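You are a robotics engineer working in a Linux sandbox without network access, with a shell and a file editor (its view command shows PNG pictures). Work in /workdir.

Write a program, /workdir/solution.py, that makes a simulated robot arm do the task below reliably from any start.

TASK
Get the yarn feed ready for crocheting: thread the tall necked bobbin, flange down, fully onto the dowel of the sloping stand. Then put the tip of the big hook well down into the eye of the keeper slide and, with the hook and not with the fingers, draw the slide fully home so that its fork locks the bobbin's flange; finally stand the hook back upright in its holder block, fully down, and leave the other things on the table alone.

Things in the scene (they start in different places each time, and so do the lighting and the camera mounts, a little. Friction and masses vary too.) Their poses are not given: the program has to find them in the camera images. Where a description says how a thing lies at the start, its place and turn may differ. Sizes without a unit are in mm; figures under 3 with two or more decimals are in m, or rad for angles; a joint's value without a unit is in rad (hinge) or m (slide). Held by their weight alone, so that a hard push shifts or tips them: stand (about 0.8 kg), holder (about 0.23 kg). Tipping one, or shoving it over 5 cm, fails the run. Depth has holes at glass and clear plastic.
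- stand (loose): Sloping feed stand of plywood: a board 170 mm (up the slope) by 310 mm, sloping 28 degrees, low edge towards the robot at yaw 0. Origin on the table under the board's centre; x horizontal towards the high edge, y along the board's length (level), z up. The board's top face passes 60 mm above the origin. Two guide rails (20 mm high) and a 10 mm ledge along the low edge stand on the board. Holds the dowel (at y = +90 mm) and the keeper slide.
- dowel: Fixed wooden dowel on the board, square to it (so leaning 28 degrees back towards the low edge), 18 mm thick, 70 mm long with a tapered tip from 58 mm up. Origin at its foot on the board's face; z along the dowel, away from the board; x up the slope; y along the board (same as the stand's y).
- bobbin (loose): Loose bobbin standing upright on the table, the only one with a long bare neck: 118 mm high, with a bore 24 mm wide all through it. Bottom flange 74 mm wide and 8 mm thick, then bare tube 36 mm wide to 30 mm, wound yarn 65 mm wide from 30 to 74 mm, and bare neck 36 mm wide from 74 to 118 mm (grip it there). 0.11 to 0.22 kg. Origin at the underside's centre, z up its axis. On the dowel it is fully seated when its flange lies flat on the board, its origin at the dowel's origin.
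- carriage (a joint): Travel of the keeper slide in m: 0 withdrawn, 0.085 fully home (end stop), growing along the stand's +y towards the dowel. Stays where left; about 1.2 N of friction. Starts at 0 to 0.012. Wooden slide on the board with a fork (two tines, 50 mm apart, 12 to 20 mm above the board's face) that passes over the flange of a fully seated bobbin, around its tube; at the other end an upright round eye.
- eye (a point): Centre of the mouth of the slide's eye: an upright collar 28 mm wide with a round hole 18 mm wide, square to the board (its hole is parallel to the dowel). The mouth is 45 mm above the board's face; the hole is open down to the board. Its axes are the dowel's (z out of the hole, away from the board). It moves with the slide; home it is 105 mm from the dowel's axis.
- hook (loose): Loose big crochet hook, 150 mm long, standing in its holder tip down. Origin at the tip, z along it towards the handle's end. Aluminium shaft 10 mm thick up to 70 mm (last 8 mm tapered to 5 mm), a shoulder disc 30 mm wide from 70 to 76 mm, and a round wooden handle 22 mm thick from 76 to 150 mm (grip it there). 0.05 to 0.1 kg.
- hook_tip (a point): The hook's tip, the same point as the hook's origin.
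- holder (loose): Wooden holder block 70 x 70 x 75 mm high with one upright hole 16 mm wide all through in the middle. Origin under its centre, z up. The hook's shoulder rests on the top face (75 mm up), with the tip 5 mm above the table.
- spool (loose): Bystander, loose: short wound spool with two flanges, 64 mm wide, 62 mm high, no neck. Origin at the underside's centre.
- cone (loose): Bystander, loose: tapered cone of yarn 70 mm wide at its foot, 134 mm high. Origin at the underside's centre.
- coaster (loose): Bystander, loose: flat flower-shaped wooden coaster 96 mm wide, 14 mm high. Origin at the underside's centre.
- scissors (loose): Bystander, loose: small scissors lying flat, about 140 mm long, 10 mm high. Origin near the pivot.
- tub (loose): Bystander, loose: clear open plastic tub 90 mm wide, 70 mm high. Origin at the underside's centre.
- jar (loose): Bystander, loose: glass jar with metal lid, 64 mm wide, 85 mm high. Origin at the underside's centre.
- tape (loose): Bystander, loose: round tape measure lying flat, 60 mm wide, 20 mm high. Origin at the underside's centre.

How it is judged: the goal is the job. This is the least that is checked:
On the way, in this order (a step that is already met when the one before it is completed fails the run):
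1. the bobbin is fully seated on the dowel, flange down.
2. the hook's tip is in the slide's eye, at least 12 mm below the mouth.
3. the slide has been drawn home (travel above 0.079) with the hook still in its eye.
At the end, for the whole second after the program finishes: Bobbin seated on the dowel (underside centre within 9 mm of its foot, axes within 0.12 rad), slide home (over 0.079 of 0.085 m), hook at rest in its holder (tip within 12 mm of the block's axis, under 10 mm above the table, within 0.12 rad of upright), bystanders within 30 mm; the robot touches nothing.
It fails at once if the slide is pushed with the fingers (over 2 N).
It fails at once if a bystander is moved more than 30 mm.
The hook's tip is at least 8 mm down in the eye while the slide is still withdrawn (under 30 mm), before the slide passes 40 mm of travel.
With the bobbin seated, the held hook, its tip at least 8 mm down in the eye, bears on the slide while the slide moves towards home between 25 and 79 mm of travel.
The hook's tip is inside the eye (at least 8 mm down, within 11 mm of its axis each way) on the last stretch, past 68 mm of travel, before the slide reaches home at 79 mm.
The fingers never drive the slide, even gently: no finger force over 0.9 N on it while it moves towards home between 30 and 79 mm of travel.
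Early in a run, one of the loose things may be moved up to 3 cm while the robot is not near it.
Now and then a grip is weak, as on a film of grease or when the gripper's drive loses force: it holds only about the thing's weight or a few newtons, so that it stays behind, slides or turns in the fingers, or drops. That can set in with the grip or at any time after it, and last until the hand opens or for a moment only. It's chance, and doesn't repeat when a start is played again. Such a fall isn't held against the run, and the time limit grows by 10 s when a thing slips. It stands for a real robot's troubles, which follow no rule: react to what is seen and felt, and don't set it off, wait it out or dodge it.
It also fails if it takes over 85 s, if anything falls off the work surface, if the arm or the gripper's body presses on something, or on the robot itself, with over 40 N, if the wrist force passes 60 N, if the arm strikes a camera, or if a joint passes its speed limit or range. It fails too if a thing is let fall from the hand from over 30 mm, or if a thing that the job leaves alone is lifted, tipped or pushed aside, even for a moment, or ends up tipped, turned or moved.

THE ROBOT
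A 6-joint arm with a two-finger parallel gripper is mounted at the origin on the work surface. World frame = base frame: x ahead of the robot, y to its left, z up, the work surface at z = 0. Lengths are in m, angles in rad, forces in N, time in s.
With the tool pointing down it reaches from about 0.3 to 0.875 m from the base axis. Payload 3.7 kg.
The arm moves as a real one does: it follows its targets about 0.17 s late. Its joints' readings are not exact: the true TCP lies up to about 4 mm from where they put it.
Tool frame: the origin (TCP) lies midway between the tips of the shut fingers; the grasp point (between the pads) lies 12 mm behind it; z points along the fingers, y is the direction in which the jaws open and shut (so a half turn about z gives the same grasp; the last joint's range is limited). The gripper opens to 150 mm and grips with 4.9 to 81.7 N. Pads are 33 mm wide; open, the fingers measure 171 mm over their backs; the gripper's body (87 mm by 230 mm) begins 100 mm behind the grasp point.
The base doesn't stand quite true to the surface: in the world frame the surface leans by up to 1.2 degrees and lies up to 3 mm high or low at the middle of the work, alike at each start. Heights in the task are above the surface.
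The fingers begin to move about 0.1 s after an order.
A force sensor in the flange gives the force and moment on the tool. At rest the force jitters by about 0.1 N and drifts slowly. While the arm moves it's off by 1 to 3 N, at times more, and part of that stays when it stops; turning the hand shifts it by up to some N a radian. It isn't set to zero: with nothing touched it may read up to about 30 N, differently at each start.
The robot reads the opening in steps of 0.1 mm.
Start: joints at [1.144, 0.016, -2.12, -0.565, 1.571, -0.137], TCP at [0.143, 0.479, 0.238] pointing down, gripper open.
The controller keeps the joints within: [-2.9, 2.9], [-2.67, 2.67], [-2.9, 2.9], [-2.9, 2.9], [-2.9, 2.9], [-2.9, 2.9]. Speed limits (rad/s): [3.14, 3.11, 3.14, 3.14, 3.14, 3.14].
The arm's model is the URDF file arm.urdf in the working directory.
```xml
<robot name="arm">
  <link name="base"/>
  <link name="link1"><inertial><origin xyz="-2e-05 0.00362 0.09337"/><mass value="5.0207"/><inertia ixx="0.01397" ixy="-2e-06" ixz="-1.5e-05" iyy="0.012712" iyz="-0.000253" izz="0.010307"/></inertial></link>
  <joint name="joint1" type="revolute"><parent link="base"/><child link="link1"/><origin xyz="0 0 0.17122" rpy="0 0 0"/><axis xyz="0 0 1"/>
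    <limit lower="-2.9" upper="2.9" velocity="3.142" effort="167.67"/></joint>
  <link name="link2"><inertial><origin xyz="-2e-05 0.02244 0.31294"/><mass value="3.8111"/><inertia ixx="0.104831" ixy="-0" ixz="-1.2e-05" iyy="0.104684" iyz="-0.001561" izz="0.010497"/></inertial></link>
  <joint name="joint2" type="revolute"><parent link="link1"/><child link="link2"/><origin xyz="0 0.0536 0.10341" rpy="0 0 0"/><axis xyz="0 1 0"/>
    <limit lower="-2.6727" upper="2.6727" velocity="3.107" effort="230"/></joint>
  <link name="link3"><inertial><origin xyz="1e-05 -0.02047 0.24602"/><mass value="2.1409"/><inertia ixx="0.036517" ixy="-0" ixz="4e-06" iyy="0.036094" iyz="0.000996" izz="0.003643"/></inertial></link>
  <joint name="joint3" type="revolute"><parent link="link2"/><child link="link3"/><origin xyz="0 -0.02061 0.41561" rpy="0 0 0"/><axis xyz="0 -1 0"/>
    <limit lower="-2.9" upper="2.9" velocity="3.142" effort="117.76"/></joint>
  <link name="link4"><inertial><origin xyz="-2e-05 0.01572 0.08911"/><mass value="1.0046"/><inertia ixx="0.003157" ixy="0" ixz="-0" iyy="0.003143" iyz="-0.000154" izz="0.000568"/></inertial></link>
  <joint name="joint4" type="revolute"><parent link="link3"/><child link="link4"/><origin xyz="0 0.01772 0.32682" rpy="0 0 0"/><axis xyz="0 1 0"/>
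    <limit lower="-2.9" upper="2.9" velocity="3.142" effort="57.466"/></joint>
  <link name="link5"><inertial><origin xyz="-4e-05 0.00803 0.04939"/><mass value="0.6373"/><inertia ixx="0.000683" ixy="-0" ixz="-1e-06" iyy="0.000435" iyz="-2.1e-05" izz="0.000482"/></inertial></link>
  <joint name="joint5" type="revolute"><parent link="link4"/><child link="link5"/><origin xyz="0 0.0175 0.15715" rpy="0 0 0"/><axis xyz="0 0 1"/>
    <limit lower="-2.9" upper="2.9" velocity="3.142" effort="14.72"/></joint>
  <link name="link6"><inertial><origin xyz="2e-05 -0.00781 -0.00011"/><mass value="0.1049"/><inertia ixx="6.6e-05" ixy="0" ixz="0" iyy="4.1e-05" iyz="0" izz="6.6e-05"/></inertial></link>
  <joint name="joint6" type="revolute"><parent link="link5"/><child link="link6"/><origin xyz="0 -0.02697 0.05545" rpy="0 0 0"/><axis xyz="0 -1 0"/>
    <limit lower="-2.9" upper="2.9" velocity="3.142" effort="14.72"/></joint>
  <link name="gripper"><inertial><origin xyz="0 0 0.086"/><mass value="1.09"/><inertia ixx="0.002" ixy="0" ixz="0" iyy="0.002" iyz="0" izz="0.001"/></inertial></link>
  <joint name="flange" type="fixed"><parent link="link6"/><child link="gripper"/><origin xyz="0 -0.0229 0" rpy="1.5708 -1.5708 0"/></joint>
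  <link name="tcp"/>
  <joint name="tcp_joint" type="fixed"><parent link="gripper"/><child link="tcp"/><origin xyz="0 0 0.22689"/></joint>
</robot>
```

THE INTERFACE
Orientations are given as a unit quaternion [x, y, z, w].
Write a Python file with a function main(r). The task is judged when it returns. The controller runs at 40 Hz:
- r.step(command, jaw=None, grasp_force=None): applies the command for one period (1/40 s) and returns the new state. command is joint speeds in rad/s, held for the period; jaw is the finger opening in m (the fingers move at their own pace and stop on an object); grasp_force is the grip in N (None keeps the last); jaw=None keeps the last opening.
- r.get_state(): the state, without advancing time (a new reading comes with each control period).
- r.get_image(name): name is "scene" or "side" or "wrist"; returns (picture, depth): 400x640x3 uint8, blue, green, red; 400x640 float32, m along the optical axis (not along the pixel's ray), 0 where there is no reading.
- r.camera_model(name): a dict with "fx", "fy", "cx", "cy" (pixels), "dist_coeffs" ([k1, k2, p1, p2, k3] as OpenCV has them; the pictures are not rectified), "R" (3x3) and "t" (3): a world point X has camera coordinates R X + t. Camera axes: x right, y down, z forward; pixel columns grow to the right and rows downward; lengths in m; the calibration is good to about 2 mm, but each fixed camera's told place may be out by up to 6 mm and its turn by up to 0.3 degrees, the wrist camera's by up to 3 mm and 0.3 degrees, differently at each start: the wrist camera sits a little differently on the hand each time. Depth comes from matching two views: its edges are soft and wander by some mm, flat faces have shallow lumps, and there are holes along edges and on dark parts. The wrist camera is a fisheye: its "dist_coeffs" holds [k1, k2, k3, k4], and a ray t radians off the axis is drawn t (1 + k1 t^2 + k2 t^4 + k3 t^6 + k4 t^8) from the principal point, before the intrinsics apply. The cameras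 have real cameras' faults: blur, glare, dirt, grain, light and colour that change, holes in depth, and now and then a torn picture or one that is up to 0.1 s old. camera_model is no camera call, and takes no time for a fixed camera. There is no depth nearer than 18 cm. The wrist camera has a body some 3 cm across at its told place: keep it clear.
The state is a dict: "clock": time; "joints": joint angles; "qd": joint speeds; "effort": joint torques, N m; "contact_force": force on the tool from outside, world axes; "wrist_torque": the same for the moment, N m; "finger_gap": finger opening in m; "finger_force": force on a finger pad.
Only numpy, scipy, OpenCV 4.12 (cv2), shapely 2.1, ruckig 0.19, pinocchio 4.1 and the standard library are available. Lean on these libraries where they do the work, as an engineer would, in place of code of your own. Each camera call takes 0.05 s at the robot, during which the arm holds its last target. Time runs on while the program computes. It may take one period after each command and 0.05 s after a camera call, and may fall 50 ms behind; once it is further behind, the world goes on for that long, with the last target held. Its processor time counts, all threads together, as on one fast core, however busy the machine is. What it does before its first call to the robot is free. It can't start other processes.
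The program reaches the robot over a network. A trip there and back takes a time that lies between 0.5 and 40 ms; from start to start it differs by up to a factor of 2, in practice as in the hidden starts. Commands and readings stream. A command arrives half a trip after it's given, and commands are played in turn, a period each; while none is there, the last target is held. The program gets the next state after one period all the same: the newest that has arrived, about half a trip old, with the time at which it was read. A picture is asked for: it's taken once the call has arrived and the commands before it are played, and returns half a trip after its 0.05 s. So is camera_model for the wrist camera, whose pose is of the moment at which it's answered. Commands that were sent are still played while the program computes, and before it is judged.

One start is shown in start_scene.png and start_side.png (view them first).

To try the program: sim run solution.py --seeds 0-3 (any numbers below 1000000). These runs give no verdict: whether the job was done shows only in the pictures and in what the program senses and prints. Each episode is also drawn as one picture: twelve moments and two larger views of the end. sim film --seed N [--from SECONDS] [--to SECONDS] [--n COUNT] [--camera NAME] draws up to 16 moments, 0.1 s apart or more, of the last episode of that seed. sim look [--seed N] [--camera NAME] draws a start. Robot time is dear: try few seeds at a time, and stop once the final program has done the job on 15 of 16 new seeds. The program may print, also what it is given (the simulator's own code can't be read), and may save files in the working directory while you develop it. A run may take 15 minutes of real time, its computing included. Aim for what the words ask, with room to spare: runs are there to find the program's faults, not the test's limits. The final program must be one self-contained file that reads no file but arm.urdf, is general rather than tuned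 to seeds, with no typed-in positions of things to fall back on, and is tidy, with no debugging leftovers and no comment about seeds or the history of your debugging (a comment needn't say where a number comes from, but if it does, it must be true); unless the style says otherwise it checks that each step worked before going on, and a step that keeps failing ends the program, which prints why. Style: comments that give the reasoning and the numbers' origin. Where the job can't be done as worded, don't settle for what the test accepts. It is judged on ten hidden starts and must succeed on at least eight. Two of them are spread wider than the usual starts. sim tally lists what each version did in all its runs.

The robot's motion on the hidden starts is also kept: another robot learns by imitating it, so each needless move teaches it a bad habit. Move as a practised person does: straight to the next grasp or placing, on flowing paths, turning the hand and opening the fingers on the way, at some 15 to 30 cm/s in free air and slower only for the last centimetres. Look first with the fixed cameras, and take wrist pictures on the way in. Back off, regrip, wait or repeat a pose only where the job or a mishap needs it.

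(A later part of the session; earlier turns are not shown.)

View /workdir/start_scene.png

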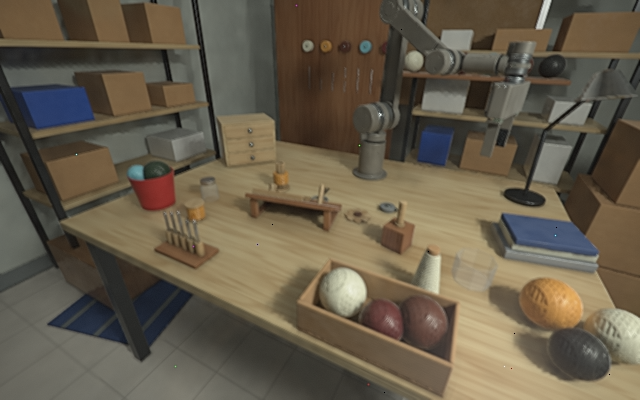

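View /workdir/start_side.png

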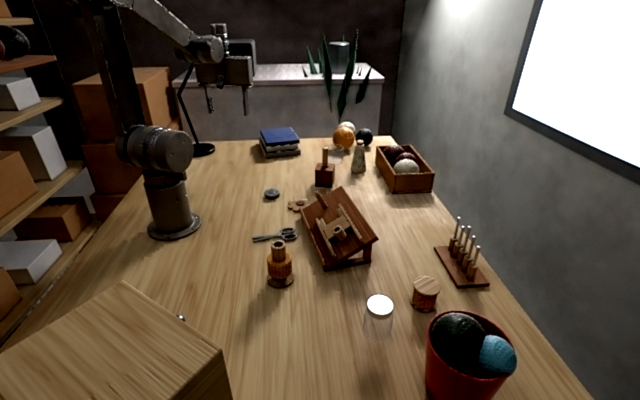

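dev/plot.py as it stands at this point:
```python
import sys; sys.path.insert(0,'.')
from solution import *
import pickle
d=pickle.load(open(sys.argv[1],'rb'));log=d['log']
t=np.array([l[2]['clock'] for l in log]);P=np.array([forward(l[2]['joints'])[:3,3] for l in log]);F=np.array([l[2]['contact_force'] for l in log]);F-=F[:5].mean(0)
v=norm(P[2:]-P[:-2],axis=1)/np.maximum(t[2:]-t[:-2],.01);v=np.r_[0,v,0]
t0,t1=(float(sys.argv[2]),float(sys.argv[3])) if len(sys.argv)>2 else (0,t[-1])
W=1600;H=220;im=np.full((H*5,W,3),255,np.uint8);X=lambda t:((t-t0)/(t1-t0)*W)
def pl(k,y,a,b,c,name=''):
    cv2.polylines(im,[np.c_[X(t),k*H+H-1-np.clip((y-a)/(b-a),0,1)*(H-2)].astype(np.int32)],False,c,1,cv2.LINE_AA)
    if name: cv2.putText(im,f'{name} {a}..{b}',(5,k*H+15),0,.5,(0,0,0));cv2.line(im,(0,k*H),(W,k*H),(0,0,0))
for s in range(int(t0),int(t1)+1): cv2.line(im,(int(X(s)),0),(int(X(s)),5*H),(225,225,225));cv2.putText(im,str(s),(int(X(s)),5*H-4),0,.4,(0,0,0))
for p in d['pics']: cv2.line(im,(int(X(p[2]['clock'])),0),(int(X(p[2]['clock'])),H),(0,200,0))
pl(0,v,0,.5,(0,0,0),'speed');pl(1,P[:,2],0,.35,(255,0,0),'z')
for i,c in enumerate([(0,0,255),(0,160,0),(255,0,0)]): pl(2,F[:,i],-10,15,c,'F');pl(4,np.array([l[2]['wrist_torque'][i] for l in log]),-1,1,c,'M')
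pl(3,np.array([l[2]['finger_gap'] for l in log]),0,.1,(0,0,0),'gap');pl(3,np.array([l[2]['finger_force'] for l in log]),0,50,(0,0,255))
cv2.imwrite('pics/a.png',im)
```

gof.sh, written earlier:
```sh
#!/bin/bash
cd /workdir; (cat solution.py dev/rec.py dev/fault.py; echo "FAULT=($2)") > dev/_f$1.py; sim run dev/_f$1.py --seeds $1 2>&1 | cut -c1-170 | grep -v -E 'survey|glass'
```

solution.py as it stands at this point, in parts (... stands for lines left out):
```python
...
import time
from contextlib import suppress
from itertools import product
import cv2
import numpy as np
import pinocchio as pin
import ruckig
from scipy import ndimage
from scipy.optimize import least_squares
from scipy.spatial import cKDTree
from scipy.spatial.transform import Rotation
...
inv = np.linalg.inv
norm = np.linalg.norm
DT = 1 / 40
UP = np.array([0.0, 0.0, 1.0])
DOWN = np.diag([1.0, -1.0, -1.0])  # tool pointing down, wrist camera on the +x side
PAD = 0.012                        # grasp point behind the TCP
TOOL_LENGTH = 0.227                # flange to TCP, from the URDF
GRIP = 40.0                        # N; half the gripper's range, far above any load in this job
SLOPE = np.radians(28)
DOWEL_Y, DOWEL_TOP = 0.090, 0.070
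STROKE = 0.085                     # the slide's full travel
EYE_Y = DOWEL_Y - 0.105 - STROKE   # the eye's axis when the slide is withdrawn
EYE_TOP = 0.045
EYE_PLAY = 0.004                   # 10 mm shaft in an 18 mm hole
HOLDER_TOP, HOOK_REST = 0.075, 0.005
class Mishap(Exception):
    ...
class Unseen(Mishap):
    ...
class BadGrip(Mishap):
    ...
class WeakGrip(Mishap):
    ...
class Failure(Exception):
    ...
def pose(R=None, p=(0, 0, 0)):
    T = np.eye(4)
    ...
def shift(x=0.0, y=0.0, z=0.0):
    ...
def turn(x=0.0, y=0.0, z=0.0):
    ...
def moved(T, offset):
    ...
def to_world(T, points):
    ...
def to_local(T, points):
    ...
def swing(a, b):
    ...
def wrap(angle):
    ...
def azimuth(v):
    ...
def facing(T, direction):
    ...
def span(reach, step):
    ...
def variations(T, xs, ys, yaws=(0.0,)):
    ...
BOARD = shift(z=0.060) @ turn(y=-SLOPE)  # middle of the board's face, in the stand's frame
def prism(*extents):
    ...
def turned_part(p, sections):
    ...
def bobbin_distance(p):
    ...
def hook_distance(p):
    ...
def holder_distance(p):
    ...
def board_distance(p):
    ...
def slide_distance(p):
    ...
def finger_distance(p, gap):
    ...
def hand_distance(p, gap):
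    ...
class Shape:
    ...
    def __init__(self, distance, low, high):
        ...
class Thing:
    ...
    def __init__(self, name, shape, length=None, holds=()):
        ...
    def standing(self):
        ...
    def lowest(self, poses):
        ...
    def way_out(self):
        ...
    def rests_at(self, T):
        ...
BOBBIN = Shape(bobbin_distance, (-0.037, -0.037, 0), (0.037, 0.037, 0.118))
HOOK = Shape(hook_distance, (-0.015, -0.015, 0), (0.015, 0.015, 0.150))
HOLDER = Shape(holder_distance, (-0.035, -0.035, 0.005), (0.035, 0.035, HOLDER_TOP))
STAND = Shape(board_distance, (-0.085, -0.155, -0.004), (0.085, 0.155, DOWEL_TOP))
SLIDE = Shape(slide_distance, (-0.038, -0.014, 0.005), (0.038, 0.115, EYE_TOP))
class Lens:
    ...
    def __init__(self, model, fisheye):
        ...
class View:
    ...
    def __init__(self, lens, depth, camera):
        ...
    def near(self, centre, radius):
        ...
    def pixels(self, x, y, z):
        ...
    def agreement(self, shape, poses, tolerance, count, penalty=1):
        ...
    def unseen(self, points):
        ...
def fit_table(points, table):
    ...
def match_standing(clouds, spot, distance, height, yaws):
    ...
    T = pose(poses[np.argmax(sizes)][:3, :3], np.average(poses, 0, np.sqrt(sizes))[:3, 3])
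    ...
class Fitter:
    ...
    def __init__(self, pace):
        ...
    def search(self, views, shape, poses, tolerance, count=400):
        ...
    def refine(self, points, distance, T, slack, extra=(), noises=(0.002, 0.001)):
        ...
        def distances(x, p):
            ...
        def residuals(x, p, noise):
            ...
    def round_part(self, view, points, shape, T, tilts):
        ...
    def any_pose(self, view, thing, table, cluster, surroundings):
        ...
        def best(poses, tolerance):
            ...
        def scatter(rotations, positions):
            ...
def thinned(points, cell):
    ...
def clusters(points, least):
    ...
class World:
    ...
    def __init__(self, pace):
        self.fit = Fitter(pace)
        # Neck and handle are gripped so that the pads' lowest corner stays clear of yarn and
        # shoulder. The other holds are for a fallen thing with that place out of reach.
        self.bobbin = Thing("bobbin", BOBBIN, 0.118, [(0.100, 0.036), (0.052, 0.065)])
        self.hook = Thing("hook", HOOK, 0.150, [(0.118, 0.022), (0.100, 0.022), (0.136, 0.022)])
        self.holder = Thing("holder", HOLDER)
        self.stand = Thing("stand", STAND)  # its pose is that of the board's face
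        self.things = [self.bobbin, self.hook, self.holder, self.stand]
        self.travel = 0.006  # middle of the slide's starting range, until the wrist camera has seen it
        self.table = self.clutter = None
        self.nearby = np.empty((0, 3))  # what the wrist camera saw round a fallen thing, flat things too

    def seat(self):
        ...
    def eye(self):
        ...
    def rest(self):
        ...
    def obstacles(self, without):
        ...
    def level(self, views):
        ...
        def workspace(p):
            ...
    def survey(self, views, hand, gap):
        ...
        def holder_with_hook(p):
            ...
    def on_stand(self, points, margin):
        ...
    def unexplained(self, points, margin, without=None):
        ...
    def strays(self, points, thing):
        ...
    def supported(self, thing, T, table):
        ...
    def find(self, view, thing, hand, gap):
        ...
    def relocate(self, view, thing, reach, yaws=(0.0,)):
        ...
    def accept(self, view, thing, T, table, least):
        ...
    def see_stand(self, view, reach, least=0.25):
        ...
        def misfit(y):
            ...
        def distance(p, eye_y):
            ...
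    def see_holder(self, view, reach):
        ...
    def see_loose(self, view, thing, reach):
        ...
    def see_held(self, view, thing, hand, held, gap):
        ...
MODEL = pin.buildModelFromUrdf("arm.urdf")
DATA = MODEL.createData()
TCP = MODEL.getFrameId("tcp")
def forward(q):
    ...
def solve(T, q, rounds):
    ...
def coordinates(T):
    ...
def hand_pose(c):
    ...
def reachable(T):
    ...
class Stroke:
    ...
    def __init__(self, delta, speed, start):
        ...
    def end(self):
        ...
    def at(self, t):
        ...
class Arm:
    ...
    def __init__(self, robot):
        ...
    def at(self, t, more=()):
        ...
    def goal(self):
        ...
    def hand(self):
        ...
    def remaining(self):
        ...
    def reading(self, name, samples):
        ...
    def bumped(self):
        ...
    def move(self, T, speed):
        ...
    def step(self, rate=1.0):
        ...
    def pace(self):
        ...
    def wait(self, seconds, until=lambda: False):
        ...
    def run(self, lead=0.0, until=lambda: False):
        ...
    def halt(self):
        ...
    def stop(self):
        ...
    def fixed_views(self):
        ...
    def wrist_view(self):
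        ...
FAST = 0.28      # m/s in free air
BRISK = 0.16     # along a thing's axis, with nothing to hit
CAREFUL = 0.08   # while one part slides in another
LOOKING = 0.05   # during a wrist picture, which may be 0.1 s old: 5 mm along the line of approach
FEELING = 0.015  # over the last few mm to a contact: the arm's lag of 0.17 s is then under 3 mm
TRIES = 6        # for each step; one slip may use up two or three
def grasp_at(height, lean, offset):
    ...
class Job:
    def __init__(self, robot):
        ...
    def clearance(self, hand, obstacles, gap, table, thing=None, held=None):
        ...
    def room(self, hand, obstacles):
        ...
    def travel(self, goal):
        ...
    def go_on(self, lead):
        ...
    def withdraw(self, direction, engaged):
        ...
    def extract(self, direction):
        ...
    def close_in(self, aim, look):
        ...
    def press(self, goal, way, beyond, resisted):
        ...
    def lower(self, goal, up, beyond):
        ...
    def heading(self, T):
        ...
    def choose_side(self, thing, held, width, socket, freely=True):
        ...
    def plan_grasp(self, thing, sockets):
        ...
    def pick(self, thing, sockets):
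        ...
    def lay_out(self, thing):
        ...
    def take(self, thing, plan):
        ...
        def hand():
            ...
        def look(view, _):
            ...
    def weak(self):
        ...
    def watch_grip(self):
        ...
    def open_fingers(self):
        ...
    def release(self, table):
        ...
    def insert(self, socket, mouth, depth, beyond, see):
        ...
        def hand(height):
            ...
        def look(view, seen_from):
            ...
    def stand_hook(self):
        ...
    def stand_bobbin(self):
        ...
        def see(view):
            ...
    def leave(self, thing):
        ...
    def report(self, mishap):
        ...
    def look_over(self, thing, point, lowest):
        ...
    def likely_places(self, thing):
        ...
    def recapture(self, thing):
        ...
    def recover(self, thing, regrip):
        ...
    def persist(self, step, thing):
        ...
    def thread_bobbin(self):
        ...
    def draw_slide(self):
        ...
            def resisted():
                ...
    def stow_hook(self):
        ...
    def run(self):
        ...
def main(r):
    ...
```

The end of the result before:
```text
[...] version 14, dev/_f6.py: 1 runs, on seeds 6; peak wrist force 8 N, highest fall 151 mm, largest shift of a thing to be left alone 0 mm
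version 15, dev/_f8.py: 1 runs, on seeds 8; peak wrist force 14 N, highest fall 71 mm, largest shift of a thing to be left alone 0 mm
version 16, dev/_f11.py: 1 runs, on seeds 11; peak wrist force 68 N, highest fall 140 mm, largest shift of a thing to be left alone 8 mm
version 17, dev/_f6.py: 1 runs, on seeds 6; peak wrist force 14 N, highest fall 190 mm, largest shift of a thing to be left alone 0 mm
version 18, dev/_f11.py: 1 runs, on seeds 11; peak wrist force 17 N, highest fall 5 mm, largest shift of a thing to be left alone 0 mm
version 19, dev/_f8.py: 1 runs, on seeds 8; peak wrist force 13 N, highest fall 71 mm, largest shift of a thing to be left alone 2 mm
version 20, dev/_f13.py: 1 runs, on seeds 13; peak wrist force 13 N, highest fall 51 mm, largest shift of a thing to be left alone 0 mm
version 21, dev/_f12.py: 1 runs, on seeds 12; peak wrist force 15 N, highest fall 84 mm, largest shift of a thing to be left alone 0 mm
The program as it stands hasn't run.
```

```bash
cd /workdir && sed -n 1215,1226p solution.py; cat dev/fault.py; cat dev/rec.py
```

```text
        self.insert(lambda: world.holder.pose, HOLDER_TOP, HOOK_REST, 0.003, lambda view: world.see_holder(view, 0.021))
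        self.release(world.holder.table)

    def stand_bobbin(self):
        world, bobbin = self.world, self.world.bobbin
        self.fussy = False

        def see(view):
            bobbin.table = fit_table(view.near(to_world(bobbin.table, self.bobbin_home), 0.25), bobbin.table)

        self.insert(lambda: bobbin.table @ pose(p=self.bobbin_home), 0.005, 0.0, 0.004, see)
        self.release(bobbin.table)

# ---- development fault injection: loosen the fingers FAULT[1] s after grip number FAULT[0]
_step=_Rec.step
def _faulty(s,c,jaw=None,grasp_force=None):
    st=s.log[-1][2] if s.log else None
    if not hasattr(s,'n'): s.n=0;s.was=False;s.t0=None
    if st:
        g=st['finger_force']>30 and st['finger_gap']>.015
        if g and not s.was and s.t0 is None:
            s.n+=1
            if s.n==FAULT[0]: s.t0=st['clock']+FAULT[1]; s.g=st['finger_gap']
        s.was=g
        if s.t0 and s.t0<st['clock']<s.t0+FAULT[2] and jaw==0: jaw=s.g+.002
    return _step(s,c,jaw,grasp_force)
_Rec.step=_faulty

# ---- development recorder
import pickle as _pk, os as _os
_main = main
class _Rec:
    def __init__(s, r): s.r=r; s.log=[]; s.pics=[]; s.models={}; s.fn='data/run_%d.pkl'%(time.time()*1e4%1e10); print('file',s.fn)
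    def step(s,c,jaw=None,grasp_force=None):
        st=s.r.step(c,jaw=jaw,grasp_force=grasp_force); s.log.append((np.array(c),jaw,st)); return st
    def get_state(s): return s.r.get_state()
    def camera_model(s,n): s.models[n]=s.r.camera_model(n); return s.models[n]
    def get_image(s,n):
        im=s.r.get_image(n); s.pics.append((n,im,s.r.get_state(),len(s.log))); return im
def main(r):
    np.set_printoptions(suppress=True,legacy='1.25')
    R=_Rec(r)
    try: _main(R)
    finally: _pk.dump(dict(log=R.log,pics=R.pics,models=R.models),open(R.fn,'wb'))
```

```bash
cd /workdir && sed -i '1219s/.*/        bobbin = self.world.bobbin/' solution.py && python3 -m pyflakes solution.py; dev/gof.sh 14 2,6.0,3.0
```

```text
seed 14: ran (31.96 s, 2.57 s of it while the program computed)
  peaks (forces smoothed over 0.04 s; joint_speed as a share of its limit): {'wrist_N': 8.62, 'joint_speed': 0.42}
  printed:
    file data/run_2161756541.pkl
    At 15.0 s the grip on the hook has gone weak.
    At 15.2 s the hook slipped out of the fingers.
    At 20.9 s the grip on the hook has gone weak.
    At 23.7 s the hook slipped out of the fingers.
    Stopped: there is no way to grasp the hook where it is.
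seed 14 drawn, picture: /workdir/pics/film_37_14.png
1 run
```

View /workdir/pics/film_37_14.png

```bash
cd /workdir && python3 dev/plot.py data/run_2161756541.pkl 10 32
```

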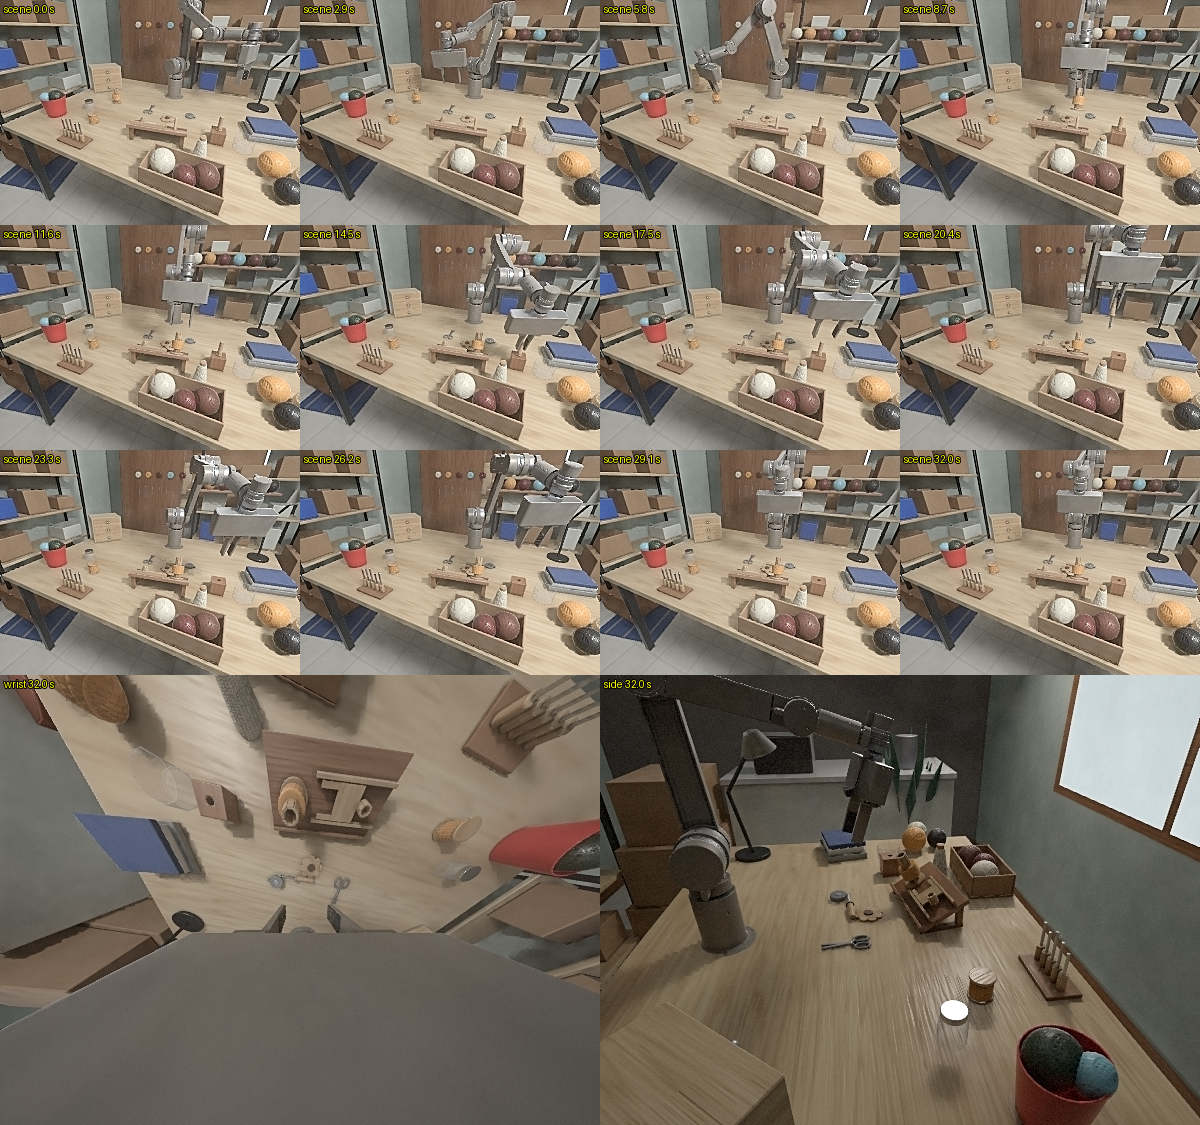

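View /workdir/pics/a.png

```bash
cd /workdir && python3 - <<'EOF'
import pickle,numpy as np
d=pickle.load(open('data/run_2161756541.pkl','rb'))
import sys; sys.path.insert(0,'.')
import solution as S
for c,j,st in d['log'][::4]:
    if 14<st['clock']<24.5: print(round(st['clock'],2),round(j,4),round(st['finger_gap'],4),round(st['finger_force'],1),np.round(S.forward(np.array(st['joints']))[:3,3],3))
for i,(n,im,st,k) in enumerate(d['pics']): print(i,n,round(st['clock'],2))
EOF
sim film --seed 14 --from 20 --to 24.5 --n 12 --camera side
```

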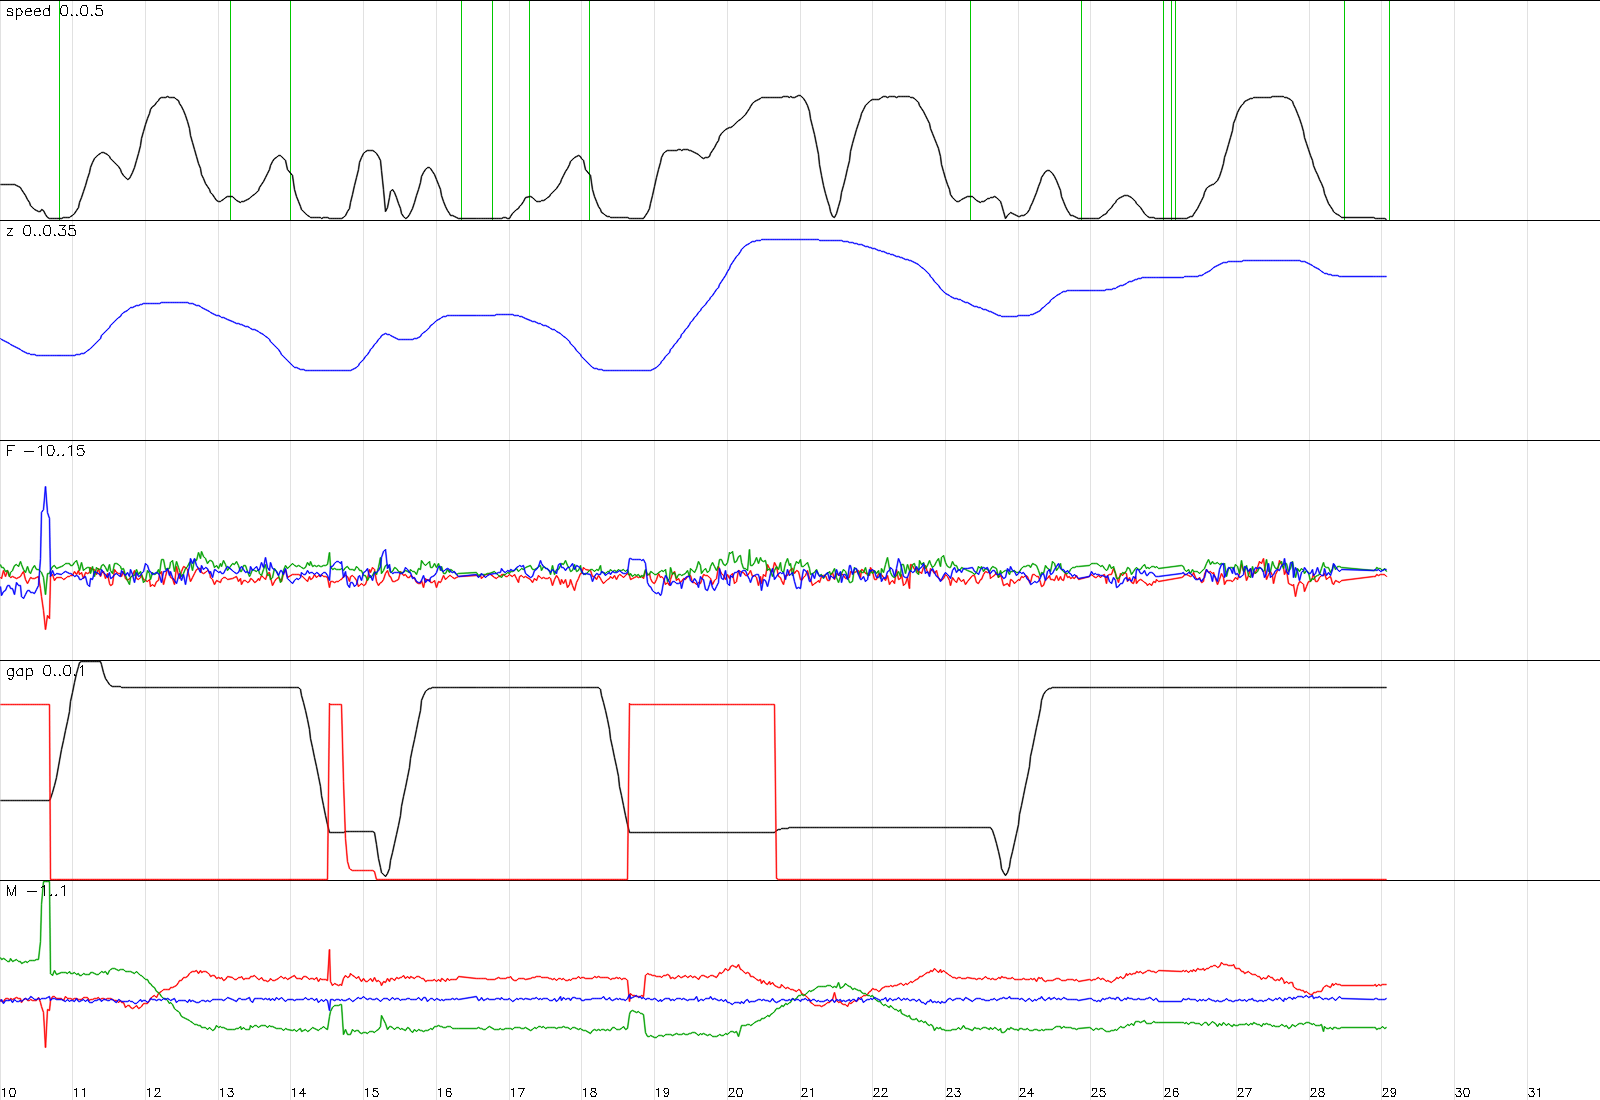

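```text
14.1 0.0 0.088 0.0 [0.52  0.404 0.113]
14.2 0.0 0.0771 0.0 [0.521 0.404 0.111]
14.3 0.0 0.0602 0.0 [0.521 0.404 0.11 ]
14.4 0.0 0.0426 0.0 [0.521 0.404 0.11 ]
14.5 0.0 0.0249 0.0 [0.521 0.404 0.11 ]
14.6 0.0 0.0213 40.0 [0.521 0.404 0.11 ]
14.7 0.0 0.0213 40.0 [0.521 0.404 0.11 ]
14.8 0.0 0.0219 2.5 [0.52  0.404 0.11 ]
14.9 0.0 0.0219 2.0 [0.52  0.403 0.115]
15.0 0.0 0.0219 2.0 [0.521 0.404 0.128]
15.1 0.0 0.0218 2.0 [0.522 0.404 0.144]
15.2 0.0 0.0093 0.0 [0.522 0.405 0.159]
15.3 0.088 0.0011 0.0 [0.524 0.406 0.169]
15.4 0.088 0.0121 0.0 [0.523 0.405 0.164]
15.5 0.088 0.0289 0.0 [0.522 0.404 0.16 ]
15.6 0.088 0.0465 0.0 [0.522 0.404 0.159]
15.7 0.088 0.0642 0.0 [0.522 0.405 0.161]
15.8 0.088 0.0817 0.0 [0.522 0.405 0.168]
15.9 0.088 0.0872 0.0 [0.523 0.405 0.179]
16.0 0.088 0.0879 0.0 [0.524 0.406 0.19 ]
16.1 0.088 0.088 0.0 [0.524 0.406 0.196]
16.2 0.088 0.088 0.0 [0.524 0.405 0.198]
16.3 0.088 0.088 0.0 [0.523 0.405 0.198]
16.62 0.088 0.088 0.0 [0.523 0.405 0.199]
16.73 0.088 0.088 0.0 [0.523 0.405 0.199]
16.88 0.088 0.088 0.0 [0.523 0.405 0.199]
16.98 0.088 0.088 0.0 [0.523 0.405 0.199]
17.07 0.088 0.088 0.0 [0.523 0.405 0.199]
17.18 0.088 0.088 0.0 [0.523 0.405 0.196]
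17.32 0.088 0.088 0.0 [0.522 0.404 0.189]
17.43 0.088 0.088 0.0 [0.522 0.404 0.185]
17.52 0.088 0.088 0.0 [0.522 0.404 0.181]
17.62 0.088 0.088 0.0 [0.522 0.404 0.175]
17.73 0.088 0.088 0.0 [0.522 0.404 0.167]
17.82 0.088 0.088 0.0 [0.522 0.404 0.157]
17.93 0.088 0.088 0.0 [0.522 0.404 0.143]
18.02 0.088 0.088 0.0 [0.521 0.404 0.129]
18.18 0.0 0.088 0.0 [0.52  0.403 0.114]
18.27 0.0 0.0842 0.0 [0.521 0.404 0.111]
18.38 0.0 0.0688 0.0 [0.521 0.404 0.11 ]
18.48 0.0 0.0514 0.0 [0.521 0.404 0.11 ]
18.57 0.0 0.0337 0.0 [0.521 0.404 0.11 ]
18.68 0.0 0.0213 40.0 [0.521 0.404 0.11 ]
18.77 0.0 0.0213 40.0 [0.521 0.404 0.11 ]
18.88 0.0 0.0213 40.0 [0.521 0.404 0.11 ]
18.98 0.0 0.0213 40.0 [0.52  0.403 0.112]
19.07 0.0 0.0213 40.0 [0.52  0.403 0.121]
19.18 0.0 0.0213 40.0 [0.521 0.404 0.136]
19.27 0.0 0.0213 40.0 [0.522 0.405 0.151]
19.38 0.0 0.0213 40.0 [0.522 0.405 0.167]
19.48 0.0 0.0213 40.0 [0.522 0.405 0.183]
19.57 0.0 0.0213 40.0 [0.523 0.405 0.199]
19.68 0.0 0.0213 40.0 [0.523 0.405 0.213]
19.77 0.0 0.0213 40.0 [0.523 0.405 0.227]
19.88 0.0 0.0213 40.0 [0.522 0.405 0.244]
19.98 0.0 0.0213 40.0 [0.523 0.404 0.263]
20.07 0.0 0.0213 40.0 [0.523 0.398 0.283]
20.18 0.0 0.0213 40.0 [0.524 0.385 0.301]
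20.27 0.0 0.0213 40.0 [0.525 0.364 0.312]
20.38 0.0 0.0213 40.0 [0.526 0.339 0.318]
20.48 0.0 0.0213 40.0 [0.527 0.312 0.32 ]
20.57 0.0234 0.0213 40.0 [0.528 0.284 0.32 ]
20.68 0.0234 0.0221 0.0 [0.529 0.256 0.32 ]
20.77 0.0234 0.0232 0.0 [0.53  0.228 0.321]
20.88 0.0234 0.0234 0.0 [0.532 0.2   0.321]
20.98 0.0234 0.0234 0.0 [0.533 0.172 0.321]
21.07 0.0234 0.0234 0.0 [0.534 0.144 0.32 ]
21.18 0.0234 0.0234 0.0 [0.535 0.12  0.32 ]
21.27 0.0234 0.0234 0.0 [0.535 0.103 0.319]
21.38 0.0234 0.0234 0.0 [0.535 0.095 0.319]
21.48 0.0234 0.0234 0.0 [0.536 0.093 0.318]
21.57 0.0234 0.0234 0.0 [0.536 0.096 0.318]
21.68 0.0234 0.0234 0.0 [0.535 0.106 0.316]
21.77 0.0234 0.0234 0.0 [0.535 0.123 0.314]
21.88 0.0234 0.0234 0.0 [0.534 0.145 0.311]
21.98 0.0234 0.0234 0.0 [0.533 0.172 0.307]
22.07 0.0234 0.0234 0.0 [0.532 0.199 0.303]
22.18 0.0234 0.0234 0.0 [0.531 0.226 0.299]
22.27 0.0234 0.0234 0.0 [0.53  0.254 0.296]
22.38 0.0234 0.0234 0.0 [0.529 0.282 0.292]
22.48 0.0234 0.0234 0.0 [0.528 0.31  0.288]
22.57 0.0234 0.0234 0.0 [0.527 0.337 0.283]
22.68 0.0234 0.0234 0.0 [0.527 0.363 0.276]
22.77 0.0234 0.0234 0.0 [0.526 0.383 0.264]
22.88 0.0234 0.0234 0.0 [0.524 0.396 0.25 ]
22.98 0.0234 0.0234 0.0 [0.523 0.402 0.237]
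23.07 0.0234 0.0234 0.0 [0.523 0.404 0.229]
23.18 0.0234 0.0234 0.0 [0.524 0.404 0.224]
23.27 0.0234 0.0234 0.0 [0.524 0.405 0.22 ]
23.43 0.0234 0.0234 0.0 [0.524 0.404 0.212]
23.52 0.0234 0.0234 0.0 [0.524 0.405 0.208]
23.62 0.0 0.0234 0.0 [0.524 0.405 0.204]
23.73 0.0 0.0125 0.0 [0.523 0.405 0.199]
23.82 0.088 0.0017 0.0 [0.523 0.404 0.196]
23.93 0.088 0.0127 0.0 [0.523 0.405 0.197]
24.02 0.088 0.0296 0.0 [0.524 0.405 0.198]
24.12 0.088 0.0472 0.0 [0.523 0.405 0.199]
24.23 0.088 0.0648 0.0 [0.523 0.405 0.202]
24.32 0.088 0.0821 0.0 [0.523 0.405 0.209]
24.43 0.088 0.0873 0.0 [0.524 0.405 0.22 ]
0 scene 0.1
1 side 0.15
2 wrist 4.32
3 wrist 5.07
4 wrist 8.78
5 wrist 10.82
6 wrist 13.18
7 wrist 14.0
8 wrist 16.35
9 wrist 16.77
10 wrist 17.27
11 wrist 18.1
12 wrist 23.35
13 wrist 24.88
14 wrist 25.99
15 scene 26.11
16 side 26.16
17 wrist 28.49
18 wrist 29.11
picture: /workdir/pics/part_6_14.png
```

```bash
cd /workdir && cat dev/t9.py | head -60; python3 - <<'EOF'
import pickle,cv2
d=pickle.load(open('/workdir/data/run_2161756541.pkl','rb'))
im=d['pics'][17][1][0]
cv2.imwrite('/workdir/pics/a.png',cv2.resize(im[120:330,200:480],None,fx=4,fy=4,interpolation=cv2.INTER_CUBIC))
EOF
```

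View /workdir/pics/a.png

```text
import sys; sys.path.insert(0,'.')
from solution import *
import pickle,glob,io,contextlib,copy
np.set_printoptions(precision=3,suppress=True,linewidth=220,legacy='1.25')
for f,name,i0 in [a.split(':') for a in sys.argv[1:]]:
    d=pickle.load(open(f,'rb'));log=d['log'];print(f)
    L={n:Lens(d['models'][n],n=='wrist') for n in('scene','side','wrist')}
    mount=inv(forward(log[0][2]['joints']))@L['wrist'].pose
    w=World(lambda:0);ps=[p for p in d['pics'] if p[0]=='wrist'];th=getattr(w,name)
    with contextlib.redirect_stdout(io.StringIO()):
        w.survey([View(L[p[0]],p[1][1],L[p[0]].pose) for p in d['pics'][:2]])
        if name=='hook':
            w.see_stand(View(L['wrist'],ps[2][1][1],forward(ps[2][2]['joints'])@mount),.042);w.bobbin.pose=w.seat()@shift(x=-.002)
    for p in ps[int(i0):int(i0)+6]:
        H=forward(p[2]['joints']);v=View(L['wrist'],p[1][1],H@mount);th.pose=H;o=io.StringIO();t=time.process_time()
        with contextlib.redirect_stdout(o): ok=w.find(v,th,H,p[2]['finger_gap'])
        print(' t%.1f'%p[2]['clock'],ok,round(time.process_time()-t,2));print(*[l+'\n' for l in o.getvalue().split('\n') if 'find' in l],end='')
```

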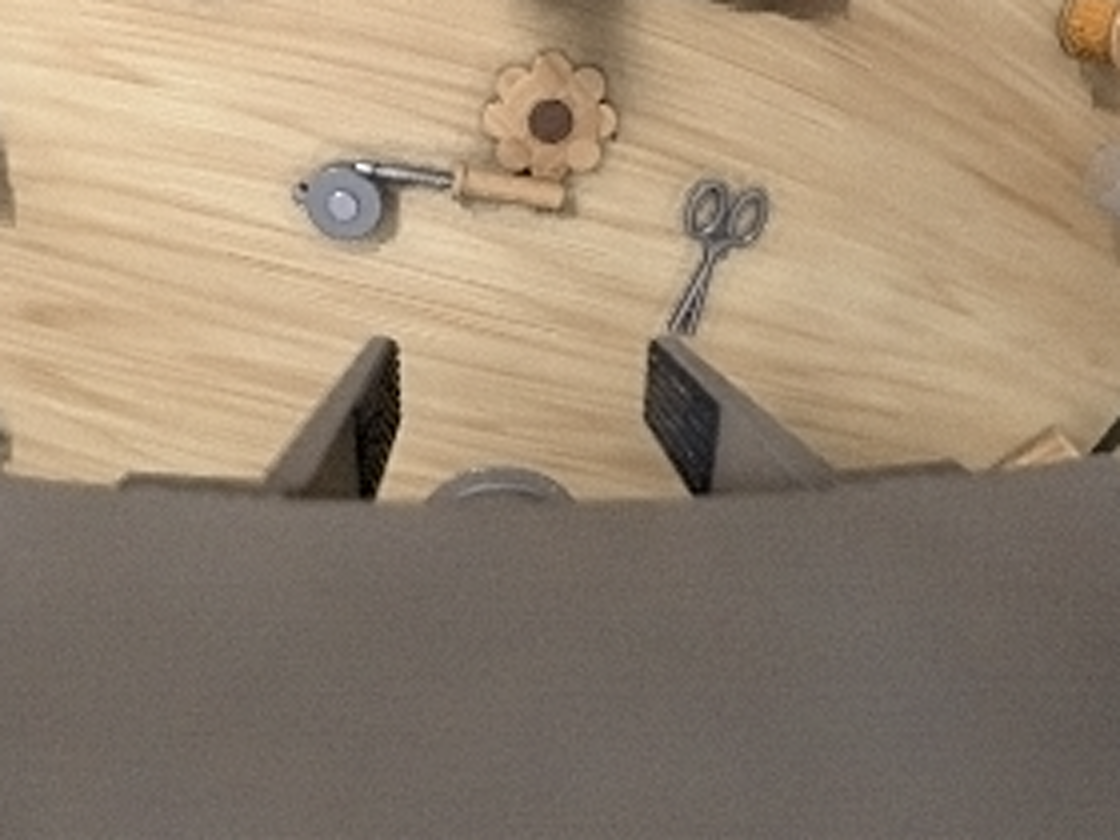

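```bash
cd /workdir && python3 - <<'EOF'
s=open('solution.py').read()
a='''        self.hook = Thing("hook", HOOK, 0.150, [(0.118, 0.022), (0.100, 0.022), (0.136, 0.022)])'''
assert a in s
s=s.replace(a,'''        self.hook = Thing("hook", HOOK, 0.150, [(0.118, 0.022), (0.100, 0.022), (0.136, 0.022), (0.047, 0.010)])''')
open('solution.py','w').write(s)
EOF
cat > dev/t10.py <<'EOF'
import sys; sys.path.insert(0,'.')
from solution import *
import pickle
np.set_printoptions(precision=3,suppress=True,linewidth=220,legacy='1.25')
d=pickle.load(open('data/run_2161756541.pkl','rb'));log=d['log']
class R:
    def get_state(s): return log[0][2]
    def camera_model(s,n): return d['models'][n]
j=Job(R());w=j.world;L=j.arm.lenses;mount=j.arm.mount
def V(i):
    p=d['pics'][i];H=forward(p[2]['joints']);return View(L['wrist'],p[1][1],H@mount),H,p[2]['finger_gap']
w.survey([View(L[p[0]],p[1][1],L[p[0]].pose) for p in d['pics'][:2]],j.arm.hand(),.15)
w.see_stand(V(5)[0],.042,.15);w.bobbin.pose=w.seat()
v,H,g=V(17);w.hook.pose=H;print(w.find(v,w.hook,H,g));print(w.hook.pose)
t=time.process_time();print(j.plan_grasp(w.hook,[w.eye(),w.holder.pose]),time.process_time()-t)
t=time.process_time();p=j.plan_grasp(w.hook,[]);print(p,time.process_time()-t)
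EOF
python3 dev/t10.py
```

```text
(True, [])
[[ 0.077  0.989  0.124  0.35 ]
 [ 0.054  0.12  -0.991  0.211]
 [-0.996  0.083 -0.045  0.018]
 [ 0.     0.     0.     1.   ]]
None 0.6384169799999997
(array([ 0.006, -0.044,  0.999]), array([[ 0.707,  0.   , -0.707,  0.001],
       [ 0.   , -1.   ,  0.   ,  0.   ],
       [-0.707,  0.   , -0.707,  0.039],
       [ 0.   ,  0.   ,  0.   ,  1.   ]]), 0.01, 0.04) 0.5304057199999996
```

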